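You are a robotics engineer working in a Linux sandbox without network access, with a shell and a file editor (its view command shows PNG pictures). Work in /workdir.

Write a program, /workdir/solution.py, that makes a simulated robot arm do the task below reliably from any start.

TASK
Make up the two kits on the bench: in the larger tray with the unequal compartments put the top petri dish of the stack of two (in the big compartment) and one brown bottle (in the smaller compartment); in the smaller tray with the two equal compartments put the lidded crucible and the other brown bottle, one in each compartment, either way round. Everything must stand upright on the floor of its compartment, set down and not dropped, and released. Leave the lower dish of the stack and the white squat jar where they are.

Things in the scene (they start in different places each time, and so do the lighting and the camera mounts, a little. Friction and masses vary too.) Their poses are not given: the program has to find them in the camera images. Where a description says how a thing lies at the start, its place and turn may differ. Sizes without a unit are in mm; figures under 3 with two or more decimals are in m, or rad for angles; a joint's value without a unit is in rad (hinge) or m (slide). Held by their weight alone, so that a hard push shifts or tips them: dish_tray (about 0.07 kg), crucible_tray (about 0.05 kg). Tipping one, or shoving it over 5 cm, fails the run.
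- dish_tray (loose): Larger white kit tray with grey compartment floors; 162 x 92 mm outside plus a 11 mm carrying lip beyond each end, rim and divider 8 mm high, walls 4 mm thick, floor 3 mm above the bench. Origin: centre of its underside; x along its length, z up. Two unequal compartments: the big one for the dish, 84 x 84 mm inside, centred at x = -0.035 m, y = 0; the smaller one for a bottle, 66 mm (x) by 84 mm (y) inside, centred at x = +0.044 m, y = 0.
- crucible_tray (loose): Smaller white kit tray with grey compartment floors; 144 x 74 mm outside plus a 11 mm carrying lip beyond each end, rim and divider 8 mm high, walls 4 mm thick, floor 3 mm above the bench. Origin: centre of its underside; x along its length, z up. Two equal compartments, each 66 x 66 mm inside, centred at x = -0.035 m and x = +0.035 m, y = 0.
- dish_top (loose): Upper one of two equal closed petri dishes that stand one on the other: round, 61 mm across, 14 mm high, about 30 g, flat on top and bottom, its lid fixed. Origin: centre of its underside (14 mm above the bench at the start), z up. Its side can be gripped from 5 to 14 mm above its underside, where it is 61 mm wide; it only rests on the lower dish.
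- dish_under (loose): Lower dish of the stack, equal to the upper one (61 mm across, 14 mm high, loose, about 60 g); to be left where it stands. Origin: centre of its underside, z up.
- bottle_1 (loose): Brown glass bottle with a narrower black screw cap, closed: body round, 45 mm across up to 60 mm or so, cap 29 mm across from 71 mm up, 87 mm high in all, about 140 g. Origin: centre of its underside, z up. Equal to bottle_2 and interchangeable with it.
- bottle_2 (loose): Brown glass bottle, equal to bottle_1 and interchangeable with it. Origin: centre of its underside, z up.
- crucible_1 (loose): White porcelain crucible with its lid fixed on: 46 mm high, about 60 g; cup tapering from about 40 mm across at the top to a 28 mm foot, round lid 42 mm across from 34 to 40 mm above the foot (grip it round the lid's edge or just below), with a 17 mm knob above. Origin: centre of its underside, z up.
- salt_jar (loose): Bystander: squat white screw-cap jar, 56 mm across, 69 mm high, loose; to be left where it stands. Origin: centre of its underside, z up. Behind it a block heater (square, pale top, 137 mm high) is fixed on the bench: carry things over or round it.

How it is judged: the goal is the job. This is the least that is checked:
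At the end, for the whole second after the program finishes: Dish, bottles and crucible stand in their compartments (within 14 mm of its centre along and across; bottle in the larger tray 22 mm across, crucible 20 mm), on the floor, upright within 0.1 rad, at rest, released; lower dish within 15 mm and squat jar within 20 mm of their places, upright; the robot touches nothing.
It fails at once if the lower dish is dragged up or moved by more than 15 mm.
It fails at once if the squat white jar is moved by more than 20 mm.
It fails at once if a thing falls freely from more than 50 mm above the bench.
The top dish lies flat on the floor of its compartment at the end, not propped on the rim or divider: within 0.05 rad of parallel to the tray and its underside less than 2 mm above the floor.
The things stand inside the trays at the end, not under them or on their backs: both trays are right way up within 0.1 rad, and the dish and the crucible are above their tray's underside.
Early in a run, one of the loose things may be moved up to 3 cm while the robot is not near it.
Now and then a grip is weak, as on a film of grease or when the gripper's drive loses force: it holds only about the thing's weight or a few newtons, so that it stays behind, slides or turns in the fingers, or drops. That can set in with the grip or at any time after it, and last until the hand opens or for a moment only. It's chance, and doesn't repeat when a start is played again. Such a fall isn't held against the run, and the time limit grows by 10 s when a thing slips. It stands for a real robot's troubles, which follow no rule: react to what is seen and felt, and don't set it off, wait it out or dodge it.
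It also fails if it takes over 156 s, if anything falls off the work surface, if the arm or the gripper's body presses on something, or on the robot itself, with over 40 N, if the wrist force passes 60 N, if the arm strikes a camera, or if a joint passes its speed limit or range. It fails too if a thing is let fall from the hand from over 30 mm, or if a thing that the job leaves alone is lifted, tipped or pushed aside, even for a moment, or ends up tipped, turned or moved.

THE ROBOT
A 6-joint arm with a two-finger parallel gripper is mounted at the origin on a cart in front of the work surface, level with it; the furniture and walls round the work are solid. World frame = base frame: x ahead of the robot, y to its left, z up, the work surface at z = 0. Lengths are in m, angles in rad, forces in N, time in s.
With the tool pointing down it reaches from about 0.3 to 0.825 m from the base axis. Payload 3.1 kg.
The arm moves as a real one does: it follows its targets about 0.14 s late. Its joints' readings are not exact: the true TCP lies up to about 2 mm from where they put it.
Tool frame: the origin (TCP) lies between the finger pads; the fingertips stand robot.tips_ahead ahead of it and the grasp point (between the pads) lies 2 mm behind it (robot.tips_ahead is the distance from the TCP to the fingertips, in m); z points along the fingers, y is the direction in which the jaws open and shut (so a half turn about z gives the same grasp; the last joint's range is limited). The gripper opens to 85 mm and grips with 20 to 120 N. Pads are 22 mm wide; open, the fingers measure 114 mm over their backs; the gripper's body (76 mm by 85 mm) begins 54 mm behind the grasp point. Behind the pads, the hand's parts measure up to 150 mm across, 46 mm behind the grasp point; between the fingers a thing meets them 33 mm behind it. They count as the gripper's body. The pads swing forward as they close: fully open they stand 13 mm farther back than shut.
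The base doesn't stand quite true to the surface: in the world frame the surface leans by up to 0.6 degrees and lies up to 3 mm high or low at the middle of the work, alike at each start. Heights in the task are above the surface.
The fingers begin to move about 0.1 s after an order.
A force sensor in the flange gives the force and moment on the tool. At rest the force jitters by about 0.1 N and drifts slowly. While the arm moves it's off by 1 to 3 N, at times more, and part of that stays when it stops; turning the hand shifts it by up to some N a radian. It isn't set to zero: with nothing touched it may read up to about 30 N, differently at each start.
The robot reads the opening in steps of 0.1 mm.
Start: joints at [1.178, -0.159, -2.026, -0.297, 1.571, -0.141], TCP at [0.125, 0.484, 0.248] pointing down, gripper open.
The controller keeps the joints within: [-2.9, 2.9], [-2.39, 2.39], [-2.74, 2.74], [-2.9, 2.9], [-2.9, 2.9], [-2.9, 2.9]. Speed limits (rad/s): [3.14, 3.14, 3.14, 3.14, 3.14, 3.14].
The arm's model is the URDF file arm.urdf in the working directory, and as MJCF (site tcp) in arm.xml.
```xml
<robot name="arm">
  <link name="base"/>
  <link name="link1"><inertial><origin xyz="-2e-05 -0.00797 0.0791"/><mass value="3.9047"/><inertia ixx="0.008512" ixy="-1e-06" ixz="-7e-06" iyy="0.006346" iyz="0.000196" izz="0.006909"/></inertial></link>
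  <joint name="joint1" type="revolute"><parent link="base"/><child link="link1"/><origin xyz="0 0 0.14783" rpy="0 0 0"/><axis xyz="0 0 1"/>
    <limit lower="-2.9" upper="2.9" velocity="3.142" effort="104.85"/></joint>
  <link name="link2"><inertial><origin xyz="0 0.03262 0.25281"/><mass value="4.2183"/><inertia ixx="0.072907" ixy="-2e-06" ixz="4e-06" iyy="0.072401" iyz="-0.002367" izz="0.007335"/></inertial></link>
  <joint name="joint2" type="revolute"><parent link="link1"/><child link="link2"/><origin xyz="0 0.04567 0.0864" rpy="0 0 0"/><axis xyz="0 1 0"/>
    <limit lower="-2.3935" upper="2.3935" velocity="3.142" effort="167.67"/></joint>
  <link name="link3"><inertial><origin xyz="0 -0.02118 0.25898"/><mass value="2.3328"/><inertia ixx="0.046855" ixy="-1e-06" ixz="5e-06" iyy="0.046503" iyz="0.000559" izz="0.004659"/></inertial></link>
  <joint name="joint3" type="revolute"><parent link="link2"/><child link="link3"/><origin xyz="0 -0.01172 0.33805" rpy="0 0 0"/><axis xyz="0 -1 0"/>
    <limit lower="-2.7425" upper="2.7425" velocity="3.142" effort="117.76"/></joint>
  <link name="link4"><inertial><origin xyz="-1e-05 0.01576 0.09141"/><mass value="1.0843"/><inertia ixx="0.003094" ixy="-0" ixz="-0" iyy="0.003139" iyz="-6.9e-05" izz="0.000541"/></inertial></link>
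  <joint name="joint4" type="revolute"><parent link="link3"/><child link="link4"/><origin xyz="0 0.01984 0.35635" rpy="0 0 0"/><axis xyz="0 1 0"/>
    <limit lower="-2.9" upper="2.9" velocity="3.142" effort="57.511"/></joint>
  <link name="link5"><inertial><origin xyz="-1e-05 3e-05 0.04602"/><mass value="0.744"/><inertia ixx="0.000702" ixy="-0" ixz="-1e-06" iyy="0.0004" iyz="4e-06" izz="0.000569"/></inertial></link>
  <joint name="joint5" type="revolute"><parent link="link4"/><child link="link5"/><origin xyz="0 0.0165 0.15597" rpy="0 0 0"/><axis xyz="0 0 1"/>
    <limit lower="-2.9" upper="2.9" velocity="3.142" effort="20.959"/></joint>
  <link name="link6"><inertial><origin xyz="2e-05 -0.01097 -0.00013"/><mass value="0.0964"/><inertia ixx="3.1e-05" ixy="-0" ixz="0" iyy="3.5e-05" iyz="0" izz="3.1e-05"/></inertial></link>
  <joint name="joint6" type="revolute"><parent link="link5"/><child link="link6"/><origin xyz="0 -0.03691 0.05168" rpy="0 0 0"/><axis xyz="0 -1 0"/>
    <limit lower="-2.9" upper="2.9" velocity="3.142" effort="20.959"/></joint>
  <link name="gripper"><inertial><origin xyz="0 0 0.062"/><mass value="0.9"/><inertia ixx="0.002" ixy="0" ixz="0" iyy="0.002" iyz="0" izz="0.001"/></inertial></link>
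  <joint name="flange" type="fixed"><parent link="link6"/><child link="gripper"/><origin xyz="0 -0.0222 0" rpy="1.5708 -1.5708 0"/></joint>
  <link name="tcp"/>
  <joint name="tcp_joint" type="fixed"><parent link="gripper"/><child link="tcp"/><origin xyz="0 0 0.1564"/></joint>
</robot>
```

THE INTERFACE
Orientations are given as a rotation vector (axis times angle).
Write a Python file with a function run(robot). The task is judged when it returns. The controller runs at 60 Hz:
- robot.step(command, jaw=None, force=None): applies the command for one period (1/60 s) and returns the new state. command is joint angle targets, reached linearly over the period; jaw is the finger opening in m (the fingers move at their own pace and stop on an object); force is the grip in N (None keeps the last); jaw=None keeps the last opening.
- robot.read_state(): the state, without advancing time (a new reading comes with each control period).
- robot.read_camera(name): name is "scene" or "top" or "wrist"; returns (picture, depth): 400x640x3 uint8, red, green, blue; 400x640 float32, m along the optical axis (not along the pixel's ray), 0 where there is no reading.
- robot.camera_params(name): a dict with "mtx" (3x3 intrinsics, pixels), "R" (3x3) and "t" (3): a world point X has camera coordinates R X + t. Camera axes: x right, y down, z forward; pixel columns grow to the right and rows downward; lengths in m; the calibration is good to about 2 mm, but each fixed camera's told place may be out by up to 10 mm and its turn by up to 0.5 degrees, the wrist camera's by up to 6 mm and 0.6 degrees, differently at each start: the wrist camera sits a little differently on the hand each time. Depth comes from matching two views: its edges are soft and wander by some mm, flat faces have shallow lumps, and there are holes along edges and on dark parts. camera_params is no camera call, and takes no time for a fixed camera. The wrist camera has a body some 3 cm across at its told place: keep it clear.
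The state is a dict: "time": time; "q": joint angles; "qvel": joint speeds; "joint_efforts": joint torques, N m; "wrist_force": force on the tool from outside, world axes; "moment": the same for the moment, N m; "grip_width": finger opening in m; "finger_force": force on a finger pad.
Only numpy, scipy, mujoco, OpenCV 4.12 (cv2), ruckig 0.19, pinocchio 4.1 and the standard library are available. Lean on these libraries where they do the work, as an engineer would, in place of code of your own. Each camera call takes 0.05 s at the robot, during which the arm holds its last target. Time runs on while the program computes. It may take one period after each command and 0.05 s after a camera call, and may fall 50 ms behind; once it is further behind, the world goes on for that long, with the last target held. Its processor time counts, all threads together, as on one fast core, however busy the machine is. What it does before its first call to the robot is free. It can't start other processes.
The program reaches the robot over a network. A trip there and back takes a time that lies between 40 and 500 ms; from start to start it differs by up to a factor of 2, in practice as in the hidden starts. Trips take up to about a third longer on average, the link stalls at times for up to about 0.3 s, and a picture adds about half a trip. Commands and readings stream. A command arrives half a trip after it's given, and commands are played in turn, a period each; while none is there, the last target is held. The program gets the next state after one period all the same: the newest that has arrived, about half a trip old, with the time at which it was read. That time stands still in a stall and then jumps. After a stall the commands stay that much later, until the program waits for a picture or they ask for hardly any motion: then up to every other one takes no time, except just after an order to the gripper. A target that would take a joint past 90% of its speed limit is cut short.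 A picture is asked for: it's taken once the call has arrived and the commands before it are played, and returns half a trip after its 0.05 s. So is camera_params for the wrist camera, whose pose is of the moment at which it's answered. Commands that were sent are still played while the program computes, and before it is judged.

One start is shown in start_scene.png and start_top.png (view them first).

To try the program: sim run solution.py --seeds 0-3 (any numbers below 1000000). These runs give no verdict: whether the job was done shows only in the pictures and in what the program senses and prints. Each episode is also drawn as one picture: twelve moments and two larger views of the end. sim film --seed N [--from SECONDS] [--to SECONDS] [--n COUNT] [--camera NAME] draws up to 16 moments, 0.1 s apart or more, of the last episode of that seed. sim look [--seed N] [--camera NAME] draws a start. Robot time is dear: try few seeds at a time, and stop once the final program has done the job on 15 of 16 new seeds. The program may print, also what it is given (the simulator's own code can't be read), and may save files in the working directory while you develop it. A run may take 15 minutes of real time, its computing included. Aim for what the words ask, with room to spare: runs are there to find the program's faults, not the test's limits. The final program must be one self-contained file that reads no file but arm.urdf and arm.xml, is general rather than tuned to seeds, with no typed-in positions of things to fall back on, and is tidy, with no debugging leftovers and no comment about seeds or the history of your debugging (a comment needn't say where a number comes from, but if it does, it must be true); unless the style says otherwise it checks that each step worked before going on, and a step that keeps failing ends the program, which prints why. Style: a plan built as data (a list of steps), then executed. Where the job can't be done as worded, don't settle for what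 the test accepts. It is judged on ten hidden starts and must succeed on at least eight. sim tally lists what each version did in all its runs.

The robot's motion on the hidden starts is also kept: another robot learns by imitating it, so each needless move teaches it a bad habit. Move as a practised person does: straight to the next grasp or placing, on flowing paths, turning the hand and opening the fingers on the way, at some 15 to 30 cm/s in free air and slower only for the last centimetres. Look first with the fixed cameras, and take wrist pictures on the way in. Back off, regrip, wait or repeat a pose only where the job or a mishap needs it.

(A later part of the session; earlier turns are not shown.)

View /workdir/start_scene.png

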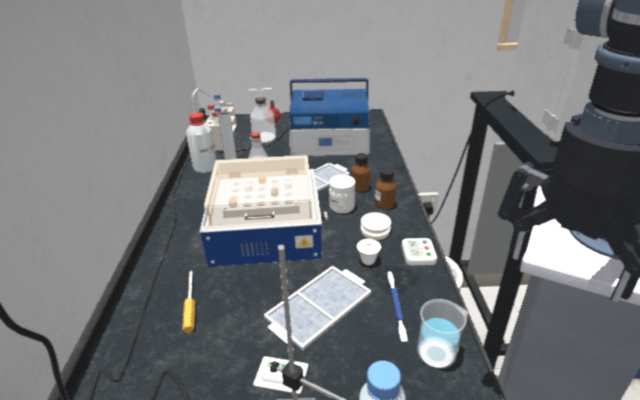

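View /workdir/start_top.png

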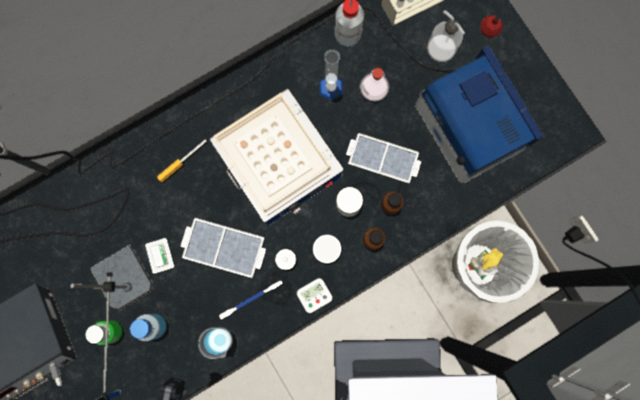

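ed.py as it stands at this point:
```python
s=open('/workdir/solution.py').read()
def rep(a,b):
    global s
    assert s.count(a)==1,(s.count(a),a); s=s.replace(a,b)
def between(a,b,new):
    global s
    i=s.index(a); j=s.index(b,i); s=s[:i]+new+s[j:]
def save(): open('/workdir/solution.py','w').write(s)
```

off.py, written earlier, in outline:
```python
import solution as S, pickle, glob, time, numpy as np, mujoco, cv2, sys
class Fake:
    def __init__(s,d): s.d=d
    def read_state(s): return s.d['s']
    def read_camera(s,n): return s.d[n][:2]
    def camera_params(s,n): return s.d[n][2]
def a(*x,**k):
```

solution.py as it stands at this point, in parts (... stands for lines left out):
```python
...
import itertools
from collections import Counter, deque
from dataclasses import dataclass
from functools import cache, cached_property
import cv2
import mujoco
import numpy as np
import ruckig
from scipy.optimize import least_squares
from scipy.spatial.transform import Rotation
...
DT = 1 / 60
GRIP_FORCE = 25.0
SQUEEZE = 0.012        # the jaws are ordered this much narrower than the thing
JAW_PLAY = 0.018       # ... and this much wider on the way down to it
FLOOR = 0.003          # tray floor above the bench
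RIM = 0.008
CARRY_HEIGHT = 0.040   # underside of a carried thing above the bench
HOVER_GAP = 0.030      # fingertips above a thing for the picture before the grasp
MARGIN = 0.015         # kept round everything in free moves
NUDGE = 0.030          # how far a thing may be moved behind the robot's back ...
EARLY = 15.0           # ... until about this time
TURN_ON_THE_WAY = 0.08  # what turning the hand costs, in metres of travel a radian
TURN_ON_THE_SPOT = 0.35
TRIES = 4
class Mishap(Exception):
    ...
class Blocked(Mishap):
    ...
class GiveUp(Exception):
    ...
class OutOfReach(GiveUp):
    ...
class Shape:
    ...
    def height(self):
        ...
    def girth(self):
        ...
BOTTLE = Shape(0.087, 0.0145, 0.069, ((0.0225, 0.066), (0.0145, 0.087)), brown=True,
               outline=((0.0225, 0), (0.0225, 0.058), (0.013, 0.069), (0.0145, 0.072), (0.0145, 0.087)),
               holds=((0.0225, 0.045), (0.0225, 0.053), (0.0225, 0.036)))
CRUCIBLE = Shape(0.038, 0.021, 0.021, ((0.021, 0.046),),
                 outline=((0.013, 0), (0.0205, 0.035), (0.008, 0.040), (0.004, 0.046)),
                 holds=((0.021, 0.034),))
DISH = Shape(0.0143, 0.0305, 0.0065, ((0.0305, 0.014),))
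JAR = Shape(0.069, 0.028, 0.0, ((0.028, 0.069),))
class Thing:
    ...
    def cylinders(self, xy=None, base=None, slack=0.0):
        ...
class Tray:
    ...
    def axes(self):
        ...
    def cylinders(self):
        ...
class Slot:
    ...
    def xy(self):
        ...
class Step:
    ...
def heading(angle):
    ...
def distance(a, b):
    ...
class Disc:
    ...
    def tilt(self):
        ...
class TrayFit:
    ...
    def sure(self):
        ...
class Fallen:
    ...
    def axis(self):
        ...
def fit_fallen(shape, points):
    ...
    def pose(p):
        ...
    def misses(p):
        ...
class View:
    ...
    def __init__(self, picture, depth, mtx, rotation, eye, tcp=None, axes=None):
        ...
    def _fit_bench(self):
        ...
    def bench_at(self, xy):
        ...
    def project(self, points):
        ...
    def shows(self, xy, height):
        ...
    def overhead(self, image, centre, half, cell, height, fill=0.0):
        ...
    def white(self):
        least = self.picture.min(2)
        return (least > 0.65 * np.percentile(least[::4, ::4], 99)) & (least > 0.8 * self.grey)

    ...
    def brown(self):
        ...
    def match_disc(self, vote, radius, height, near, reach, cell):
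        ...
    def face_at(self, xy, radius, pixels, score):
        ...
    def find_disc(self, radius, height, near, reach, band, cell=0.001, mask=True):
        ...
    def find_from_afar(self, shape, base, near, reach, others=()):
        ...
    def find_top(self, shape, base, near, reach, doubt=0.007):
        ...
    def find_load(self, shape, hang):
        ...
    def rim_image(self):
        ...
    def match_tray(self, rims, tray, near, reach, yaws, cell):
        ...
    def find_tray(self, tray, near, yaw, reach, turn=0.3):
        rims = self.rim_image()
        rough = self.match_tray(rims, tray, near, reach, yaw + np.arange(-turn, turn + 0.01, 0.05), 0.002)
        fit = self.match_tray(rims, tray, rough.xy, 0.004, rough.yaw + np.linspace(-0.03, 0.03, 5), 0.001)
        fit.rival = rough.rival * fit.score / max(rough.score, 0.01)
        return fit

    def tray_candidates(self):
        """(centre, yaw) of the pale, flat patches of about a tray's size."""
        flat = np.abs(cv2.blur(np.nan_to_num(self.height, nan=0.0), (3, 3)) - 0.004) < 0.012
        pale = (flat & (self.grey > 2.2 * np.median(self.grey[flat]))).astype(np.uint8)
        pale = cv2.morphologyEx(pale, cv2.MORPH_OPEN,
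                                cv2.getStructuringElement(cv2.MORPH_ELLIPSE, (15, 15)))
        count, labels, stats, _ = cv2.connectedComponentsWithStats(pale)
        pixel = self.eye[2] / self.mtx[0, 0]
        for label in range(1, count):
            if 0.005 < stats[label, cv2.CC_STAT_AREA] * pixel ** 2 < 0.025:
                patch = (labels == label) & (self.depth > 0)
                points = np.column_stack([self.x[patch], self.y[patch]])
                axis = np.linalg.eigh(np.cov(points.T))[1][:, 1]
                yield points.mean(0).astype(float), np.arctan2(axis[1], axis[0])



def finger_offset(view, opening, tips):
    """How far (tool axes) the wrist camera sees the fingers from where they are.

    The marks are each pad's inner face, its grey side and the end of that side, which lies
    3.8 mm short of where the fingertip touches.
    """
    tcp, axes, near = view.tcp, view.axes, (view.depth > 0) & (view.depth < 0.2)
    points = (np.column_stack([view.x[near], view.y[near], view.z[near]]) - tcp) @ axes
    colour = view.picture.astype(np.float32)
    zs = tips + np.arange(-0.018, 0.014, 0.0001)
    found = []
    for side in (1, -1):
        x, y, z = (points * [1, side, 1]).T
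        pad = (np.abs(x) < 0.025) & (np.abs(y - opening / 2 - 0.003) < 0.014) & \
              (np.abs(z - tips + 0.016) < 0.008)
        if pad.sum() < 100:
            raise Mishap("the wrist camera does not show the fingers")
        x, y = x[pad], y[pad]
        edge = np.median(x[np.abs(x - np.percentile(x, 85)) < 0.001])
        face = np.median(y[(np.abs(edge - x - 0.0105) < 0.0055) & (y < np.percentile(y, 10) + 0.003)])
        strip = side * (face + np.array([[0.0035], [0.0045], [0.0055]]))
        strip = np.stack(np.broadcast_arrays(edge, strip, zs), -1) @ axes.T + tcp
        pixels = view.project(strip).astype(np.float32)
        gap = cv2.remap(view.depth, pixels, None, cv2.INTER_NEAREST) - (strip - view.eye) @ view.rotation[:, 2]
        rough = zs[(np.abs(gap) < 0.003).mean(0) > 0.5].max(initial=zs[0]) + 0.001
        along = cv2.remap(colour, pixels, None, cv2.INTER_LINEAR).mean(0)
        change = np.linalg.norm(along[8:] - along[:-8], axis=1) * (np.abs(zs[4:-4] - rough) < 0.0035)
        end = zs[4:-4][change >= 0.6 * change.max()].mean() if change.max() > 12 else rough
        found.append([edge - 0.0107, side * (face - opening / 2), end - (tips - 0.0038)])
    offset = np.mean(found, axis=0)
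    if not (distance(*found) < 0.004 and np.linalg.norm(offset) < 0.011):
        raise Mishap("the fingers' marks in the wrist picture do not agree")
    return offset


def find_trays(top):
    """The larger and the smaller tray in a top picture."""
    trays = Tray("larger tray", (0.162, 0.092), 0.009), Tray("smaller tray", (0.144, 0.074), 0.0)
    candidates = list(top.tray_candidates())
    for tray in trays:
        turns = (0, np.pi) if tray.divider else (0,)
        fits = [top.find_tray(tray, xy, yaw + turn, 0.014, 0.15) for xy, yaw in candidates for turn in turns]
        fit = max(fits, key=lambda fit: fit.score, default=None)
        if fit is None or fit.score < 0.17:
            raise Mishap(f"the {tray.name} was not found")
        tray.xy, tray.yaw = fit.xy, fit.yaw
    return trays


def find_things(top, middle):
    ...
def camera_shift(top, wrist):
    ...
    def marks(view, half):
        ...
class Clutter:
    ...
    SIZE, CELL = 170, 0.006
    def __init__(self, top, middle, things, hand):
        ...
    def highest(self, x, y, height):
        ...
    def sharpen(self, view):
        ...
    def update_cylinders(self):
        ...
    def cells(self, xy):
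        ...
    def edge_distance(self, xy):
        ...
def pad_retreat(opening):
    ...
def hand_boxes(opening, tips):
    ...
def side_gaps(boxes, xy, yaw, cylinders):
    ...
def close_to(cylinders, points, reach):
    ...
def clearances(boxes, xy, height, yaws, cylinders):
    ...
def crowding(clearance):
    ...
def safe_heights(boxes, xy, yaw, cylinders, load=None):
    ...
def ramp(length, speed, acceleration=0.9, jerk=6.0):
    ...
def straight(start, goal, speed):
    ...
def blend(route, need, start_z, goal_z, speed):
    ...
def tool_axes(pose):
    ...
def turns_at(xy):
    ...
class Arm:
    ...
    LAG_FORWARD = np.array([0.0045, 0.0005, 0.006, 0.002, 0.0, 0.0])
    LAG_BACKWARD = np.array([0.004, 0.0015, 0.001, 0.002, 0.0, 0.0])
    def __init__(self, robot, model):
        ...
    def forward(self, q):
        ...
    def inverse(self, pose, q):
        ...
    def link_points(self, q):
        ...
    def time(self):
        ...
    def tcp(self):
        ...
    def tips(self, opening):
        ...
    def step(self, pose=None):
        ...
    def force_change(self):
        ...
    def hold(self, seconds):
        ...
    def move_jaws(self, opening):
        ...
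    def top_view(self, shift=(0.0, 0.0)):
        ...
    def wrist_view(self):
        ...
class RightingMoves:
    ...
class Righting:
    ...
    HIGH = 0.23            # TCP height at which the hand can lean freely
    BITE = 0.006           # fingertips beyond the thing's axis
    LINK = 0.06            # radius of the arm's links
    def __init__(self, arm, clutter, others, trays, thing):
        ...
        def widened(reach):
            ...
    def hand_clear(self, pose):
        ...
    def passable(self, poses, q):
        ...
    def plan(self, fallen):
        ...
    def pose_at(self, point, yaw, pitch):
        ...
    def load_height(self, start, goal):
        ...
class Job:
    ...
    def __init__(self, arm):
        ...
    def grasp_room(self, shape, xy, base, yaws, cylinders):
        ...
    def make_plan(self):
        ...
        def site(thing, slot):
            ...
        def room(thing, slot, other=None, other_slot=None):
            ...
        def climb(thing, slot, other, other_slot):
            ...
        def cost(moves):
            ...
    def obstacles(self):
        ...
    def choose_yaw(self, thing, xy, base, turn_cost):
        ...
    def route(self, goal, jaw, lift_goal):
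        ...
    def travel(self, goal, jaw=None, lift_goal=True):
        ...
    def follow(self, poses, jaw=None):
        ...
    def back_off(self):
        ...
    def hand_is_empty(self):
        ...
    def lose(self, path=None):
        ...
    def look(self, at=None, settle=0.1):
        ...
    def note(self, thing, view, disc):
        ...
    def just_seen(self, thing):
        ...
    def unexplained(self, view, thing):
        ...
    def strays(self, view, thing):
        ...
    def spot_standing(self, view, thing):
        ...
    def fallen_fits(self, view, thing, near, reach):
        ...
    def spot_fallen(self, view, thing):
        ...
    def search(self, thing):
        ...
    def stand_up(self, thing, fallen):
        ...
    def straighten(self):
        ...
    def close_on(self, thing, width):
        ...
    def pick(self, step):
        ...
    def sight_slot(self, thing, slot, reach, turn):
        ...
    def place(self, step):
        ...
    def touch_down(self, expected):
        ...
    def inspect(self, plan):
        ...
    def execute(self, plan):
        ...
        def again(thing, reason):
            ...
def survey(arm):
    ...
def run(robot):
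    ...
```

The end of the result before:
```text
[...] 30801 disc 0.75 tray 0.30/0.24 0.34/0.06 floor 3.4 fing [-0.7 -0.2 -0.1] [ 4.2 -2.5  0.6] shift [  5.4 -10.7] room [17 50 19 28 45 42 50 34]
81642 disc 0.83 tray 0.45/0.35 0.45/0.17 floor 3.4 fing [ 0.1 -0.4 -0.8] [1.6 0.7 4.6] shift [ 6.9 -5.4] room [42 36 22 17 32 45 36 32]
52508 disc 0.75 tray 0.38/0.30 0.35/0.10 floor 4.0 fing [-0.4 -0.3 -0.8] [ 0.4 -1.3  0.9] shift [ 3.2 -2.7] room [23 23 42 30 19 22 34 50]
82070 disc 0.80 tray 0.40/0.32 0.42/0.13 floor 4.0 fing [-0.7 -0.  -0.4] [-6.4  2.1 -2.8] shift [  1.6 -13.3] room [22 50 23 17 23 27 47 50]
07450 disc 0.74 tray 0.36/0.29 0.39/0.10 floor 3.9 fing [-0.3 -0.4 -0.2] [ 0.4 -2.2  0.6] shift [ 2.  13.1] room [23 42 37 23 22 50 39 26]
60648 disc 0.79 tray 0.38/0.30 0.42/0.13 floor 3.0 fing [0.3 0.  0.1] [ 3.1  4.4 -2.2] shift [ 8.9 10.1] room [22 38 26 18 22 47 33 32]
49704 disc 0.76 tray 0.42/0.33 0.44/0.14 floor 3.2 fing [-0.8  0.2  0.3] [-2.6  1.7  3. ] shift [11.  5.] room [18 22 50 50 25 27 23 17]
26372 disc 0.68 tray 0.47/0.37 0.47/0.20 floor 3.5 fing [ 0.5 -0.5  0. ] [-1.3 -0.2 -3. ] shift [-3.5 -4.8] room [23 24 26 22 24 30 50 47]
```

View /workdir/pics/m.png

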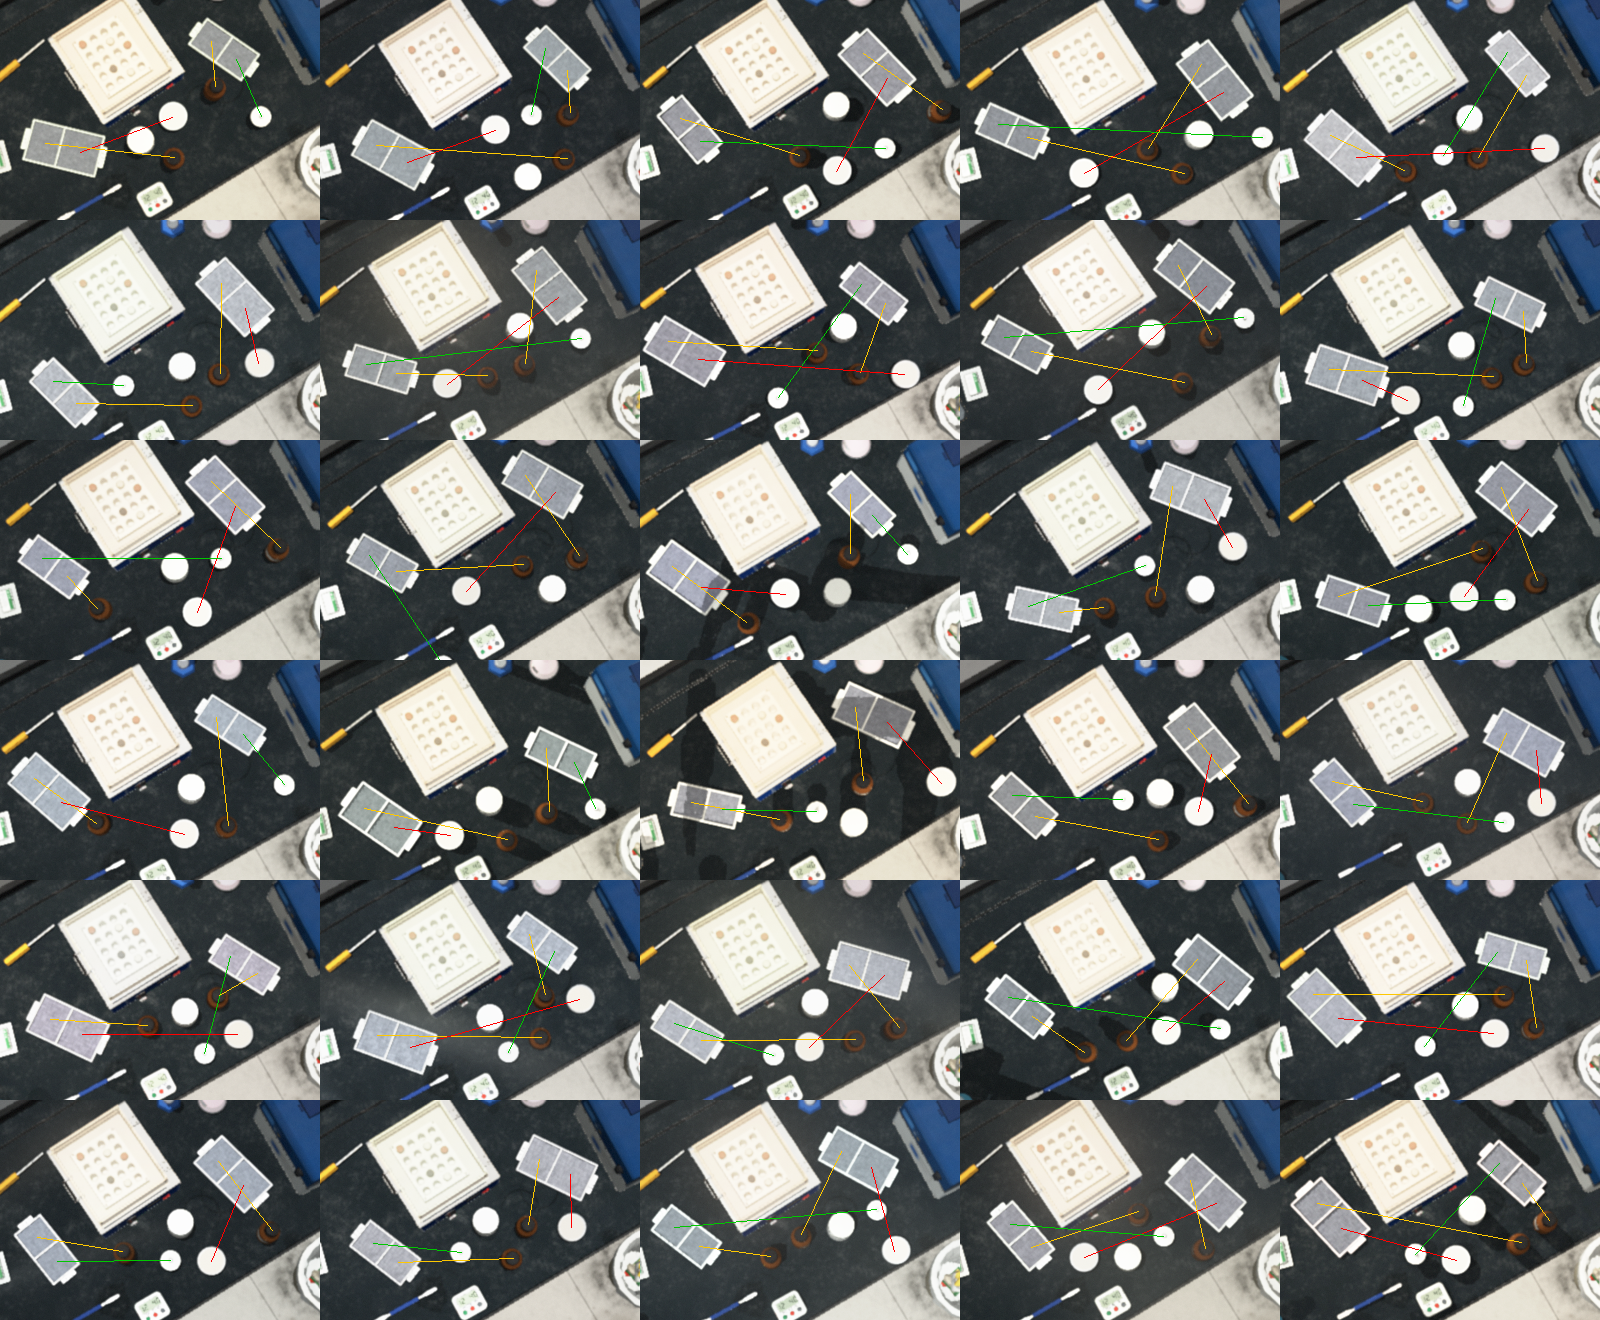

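```bash
cd /workdir; python - <<'E'
from ed import *
rep("least > 0.65 * np.percentile","least > 0.45 * np.percentile")
between("    def tray_candidates(","def finger_offset",'''    def tray_candidates(self):
        """(centre, yaw) of the pale, flat patches of about a tray's size, in the light or in shade."""
        flat = np.abs(cv2.blur(np.nan_to_num(self.height, nan=0.0), (3, 3)) - 0.004) < 0.012
        brush = cv2.getStructuringElement(cv2.MORPH_ELLIPSE, (15, 15))
        pixel, found = self.eye[2] / self.mtx[0, 0], []
        for contrast in (2.3, 1.6):
            pale = (flat & (self.grey > contrast * np.median(self.grey[flat]))).astype(np.uint8)
            count, labels, stats, _ = cv2.connectedComponentsWithStats(cv2.morphologyEx(pale, cv2.MORPH_OPEN, brush))
            for label in range(1, count):
                if not 0.005 < stats[label, cv2.CC_STAT_AREA] * pixel ** 2 < 0.025:
                    continue
                patch = (labels == label) & (self.depth > 0)
                points = np.column_stack([self.x[patch], self.y[patch]]).astype(float)
                centre, axis = points.mean(0), np.linalg.eigh(np.cov(points.T))[1][:, 1]
                if 0.3 < np.linalg.norm(centre) < 0.83 and all(distance(centre, xy) > 0.006 for xy, _ in found):
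                    found.append((centre, np.arctan2(axis[1], axis[0])))
        return found


''')
rep("candidates = list(top.tray_candidates())","candidates = top.tray_candidates()")
save()
E
python t3.py | cut -c1-42 | paste - - -
for s in 110 111 112 113 114 115; do f=$(sim look --seed $s --camera top | cut -d' ' -f2); python -c "
import cv2,glob,pickle,numpy as np
d=pickle.load(open(glob.glob('data/p*32216.pkl')[0],'rb')); print($s,np.abs(cv2.imread('$f').astype(int)-d['top'][0][...,::-1]).mean())"; done
```

```text
09402 disc 0.77 tray 0.42/0.33 0.43/0.14 f	92940 disc 0.79 tray 0.41/0.33 0.42/0.13 f	54668 disc 0.69 tray 0.44/0.35 0.47/0.16 f
14482 disc 0.75 tray 0.44/0.35 0.44/0.15 f	12038 disc 0.78 tray 0.29/0.23 0.29/0.06 f	02687 disc 0.78 tray 0.32/0.26 0.35/0.08 f
54965 disc 0.74 tray 0.41/0.32 0.41/0.13 f	57042 disc 0.78 tray 0.43/0.34 0.44/0.15 f	91111 disc 0.74 tray 0.46/0.36 0.46/0.17 f
91740 disc 0.75 tray 0.41/0.32 0.40/0.13 f	29955 disc 0.76 tray 0.42/0.34 0.43/0.14 f	13894 disc 0.78 tray 0.42/0.34 0.44/0.14 f
08767 disc 0.79 tray 0.44/0.43 0.42/0.15 f	39788 disc 0.79 tray 0.36/0.29 0.38/0.09 f	71092 disc 0.78 tray 0.45/0.36 0.45/0.16 f
18351 disc 0.76 tray 0.39/0.31 0.38/0.12 f	23337 disc 0.78 tray 0.46/0.36 0.44/0.18 f	52543 disc 0.77 tray 0.43/0.34 0.41/0.15 f
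32216 disc 0.74 tray 0.45/0.36 0.47/0.16 f	81832 disc 0.80 tray 0.39/0.31 0.41/0.12 f	32778 disc 0.80 tray 0.35/0.29 0.36/0.10 f
39831 disc 0.72 tray 0.32/0.25 0.34/0.09 f	30801 disc 0.75 tray 0.30/0.24 0.35/0.07 f	81642 disc 0.77 tray 0.46/0.36 0.45/0.17 f
52508 disc 0.75 tray 0.38/0.30 0.36/0.10 f	82070 disc 0.78 tray 0.40/0.32 0.42/0.13 f	07450 disc 0.72 tray 0.36/0.29 0.39/0.10 f
60648 disc 0.71 tray 0.38/0.30 0.42/0.13 f	49704 disc 0.77 tray 0.42/0.34 0.44/0.14 f	26372 disc 0.68 tray 0.47/0.47 0.47/0.47 f
110 33.47314713541667
111 32.572591145833336
112 1.3359817708333332
113 42.956265625
114 34.19533072916666
115 31.31565234375
```

```bash
cd /workdir; python - <<'E'
from off import *
o=[]
for f in sorted(glob.glob('data/p*.pkl')):
    arm=S.Arm(Fake(pickle.load(open(f,'rb'))),M); j=S.Job(arm); top=arm.top_view(j.shift); mid=(j.trays[0].xy+j.trays[1].xy)/2; r=[]
    for k,t in enumerate(j.things[:3]):
        a=top.find_from_afar(t.shape,t.base,mid,0.42,j.things[:k]); b=top.find_from_afar(t.shape,t.base,mid,0.42,j.things[:k+1]); r+=[a.score,b.score if b else 0]
    o.append(r)
o=np.array(o); print('true min',o[:,::2].min(0),'rival max',o[:,1::2].max(0),'min gap',(o[:,::2]-o[:,1::2]).min(0))
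E
sim run dev.py --seeds 1,112,20,21 | cut -c1-160
```

```text
true min [0.70886374 0.72441542 0.72452605] rival max [0.         0.         0.54647207] min gap [0.70886374 0.72441542 0.23794651]
seed 1: ran (33.0 s, 0.38 s of it while the program computed)
  peaks (forces smoothed over 0.04 s; joint_speed as a share of its limit): {'wrist_N': 5.85, 'joint_speed': 0.57}
  printed:
    0.4 plan ['crucible', 'second bottle', 'dish', 'first bottle'] shift [  7.7 -10.2] eye [  80.1   -2.8 -124.3]
    4.8 picked crucible w 38.7 base 0.0 bench -1.8 hang 36.3
    6.4   moved second bottle [-1.5 -6. ] 0.90
    8.1 placed ff 11 tray 0.38/0.21 [-2. -5.] held 0.70 [0.1 0.9] tilt 0.04 hang 35.6 touch 0.6 over -1.7 off [ 1.5 -0.5] base 2.9 room [50, 22]
    9.4   moved dish [ 0.5 -5.5] 0.73
    10.6 picked second bottle w 27.9 base -0.3 bench -1.5 hang 85.7
    14.0 placed ff 26 tray 0.31/0.18 [0. 2.] held 0.68 [0.  1.3] tilt 0.02 hang 86.7 touch 0.9 over -2.0 off [0.3 1.7] base 2.7 room [35, 25]
    15.9 s: there is no room for the hand round the dish; trying again
    18.5 picked first bottle w 27.9 base -0.3 bench -1.1 hang 85.7
    22.7 placed ff 26 tray 0.28/0.19 [ -9. -21.] held 0.69 [-0.3  0.3] tilt 0.02 hang 86.7 touch -0.2 over -1.7 off [1.5 0. ] base 2.7 room [20, 50]
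    26.1 picked dish w 59.1 base 14.1 bench -2.1 hang 18.3
    30.0 placed ff 27 tray 0.29/0.20 [-1.  0.] held 0.80 [0.  0.5] tilt 0.01 hang 18.2 touch 0.2 over -1.5 off [ 0.3 -0.3] base 2.9 room [-3, 12]
    31.5 s: both kits are made up
    log 413717665
seed 112: ran (28.01 s, 0.28 s of it while the program computed)
  peaks (forces smoothed over 0.04 s; joint_speed as a share of its limit): {'wrist_N': 7.97, 'joint_speed': 0.6}
  printed:
    0.6 plan ['dish', 'second bottle', 'crucible', 'first bottle'] shift [ 0.  -5.3] eye [  77.1  -10.  -124.8]
    3.6   moved jar [-1.8 -7.4] 0.64
    3.6   moved first bottle [-1.6 -5.8] 0.90
    4.9 picked dish w 59.1 base 14.3 bench -2.1 hang 18.3
    8.5 placed ff 27 tray 0.39/0.23 [-2. -4.] held 0.81 [ 0.  -1.3] tilt 0.00 hang 18.7 touch 1.2 over -2.1 off [ 0.5 -1.5] base 3.0 room [24, 41]
    10.1   moved second bottle [-2.2 -7.4] 0.87
    11.3 picked second bottle w 27.9 base 0.2 bench -2.5 hang 85.7
    13.2   moved jar [ 5.5 -4.2] 0.61
    15.1 placed ff 26 tray 0.32/0.20 [ 1. -6.] held 0.68 [0.7 1.7] tilt 0.01 hang 85.5 touch 0.6 over -2.1 off [ 0.5 -1.5] base 3.1 room [50, 46]
    18.3   moved jar [-6.   4.5] 0.91
    18.3   moved crucible [26.4 -0.7] 0.66
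    18.3 s: there is no room for the hand round the crucible; trying again
    20.8 picked first bottle w 27.9 base 0.1 bench -1.8 hang 85.7
    24.7 placed ff 9 tray 0.28/0.18 [ 0. -6.] held 0.68 [0.  0.2] tilt 0.01 hang 88.9 touch 0.7 over -2.0 off [0.5 0.5] base 3.2 room [42, 30]
    26.5 s: there is no room for the hand round the crucible; trying again
    26.6 s: there is no room for the hand round the crucible; trying again
    26.6 s: stopped: there is no room for the hand round the crucible (try 4 of 4)
    log 401739494
seed 20: ran (30.75 s, 0.45 s of it while the program computed)
  peaks (forces smoothed over 0.04 s; joint_speed as a share of its limit): {'wrist_N': 6.71, 'joint_speed': 0.43}
  printed:
    0.5 plan ['second bottle', 'crucible', 'dish', 'first bottle'] shift [ 5.  10.7] eye [  77.8   -7.1 -123.8]
    4.4 picked second bottle w 27.9 base 0.3 bench -3.1 hang 85.7
    8.1 placed ff 14 tray 0.25/0.18 [-2. -3.] held 0.70 [-0.5 -1.5] tilt 0.01 hang 87.6 touch 1.1 over -1.9 off [-0.3  1.7] base 3.3 room [22, 26]
    11.1 picked crucible w 38.7 base 0.3 bench -2.3 hang 36.3
    12.6   moved second bottle [ 0.5 -5.2] 0.87
    14.5 placed ff 9 tray 0.50/0.35 [ 0. -4.] held 0.70 [ 0.2 -0.4] tilt 0.04 hang 35.5 touch 1.5 over -2.3 off [ 1.5 -0.5] base 3.1 room [21, 18]
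    17.3 picked dish w 59.1 base 14.4 bench -1.9 hang 18.3
    21.6 placed ff 27 tray 0.41/0.23 [-2. -1.] held 0.82 [-1.   1.7] tilt 0.00 hang 18.5 touch 0.6 over -1.6 off [ 0.3 -0.3] base 3.0 room [19, 21]
    23.5   moved jar [2.  5.1] 0.64
    23.5   moved first bottle [-21.  -10.5] 0.79
    24.7 picked first bottle w 27.9 base 0.2 bench -3.1 hang 85.7
    28.0 placed ff 27 tray 0.24/0.16 [ 2. -1.] held 0.70 [-0.3 -0.3] tilt 0.01 hang 85.3 touch 1.3 over -2.1 off [1.3 0.7] base 3.3 room [37, 37]
    29.3 s: both kits are made up
    log 415299419
seed 21: ran (31.32 s, 0.36 s of it while the program computed)
  peaks (forces smoothed over 0.04 s; joint_speed as a share of its limit): {'wrist_N': 6.58, 'joint_speed': 0.35}
  printed:
    0.5 plan ['dish', 'second bottle', 'crucible', 'first bottle'] shift [-5.3 -7. ] eye [  76.1   -6.9 -124.3]
    4.4 picked dish w 59.1 base 14.4 bench -2.3 hang 18.3
    8.3 placed ff 27 tray 0.39/0.20 [-4. -2.] held 0.81 [-0.4  0.8] tilt 0.00 hang 18.8 touch 0.6 over -1.6 off [-0.3 -0.7] base 3.0 room [23, 27]
    9.9   moved jar [-5.3 -3. ] 0.93
    9.9   moved crucible [18.6  0.4] 0.62
    11.1 picked second bottle w 27.9 base 0.3 bench -2.6 hang 85.7
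    14.6 placed ff 26 tray 0.42/0.23 [1. 0.] held 0.69 [-0.5  0.5] tilt 0.01 hang 86.0 touch 0.8 over -1.9 off [1.5 1. ] base 3.2 room [42, 50]
    17.6 picked crucible w 38.6 base 0.3 bench -2.9 hang 36.3
    22.7 placed ff 25 tray 0.33/0.20 [-1. -2.] held 0.71 [0.2 0.2] tilt 0.04 hang 35.5 touch -0.3 over -1.6 off [ 0.5 -0.5] base 3.2 room [26, 34]
    25.5 picked first bottle w 27.9 base 0.3 bench -2.9 hang 85.7
    28.6 placed ff 26 tray 0.36/0.22 [-3.  1.] held 0.68 [-0.5  0.5] tilt 0.01 hang 86.0 touch 1.3 over -2.2 off [-0.3  1. ] base 3.2 room [35, 25]
    29.9 s: both kits are made up
    log 409546071
seed 1 drawn, picture: /workdir/pics/film_53_1.png
seed 20 drawn, picture: /workdir/pics/film_53_20.png
seed 21 drawn, picture: /workdir/pics/film_53_21.png
seed 112 drawn, picture: /workdir/pics/film_53_112.png
4 run
```

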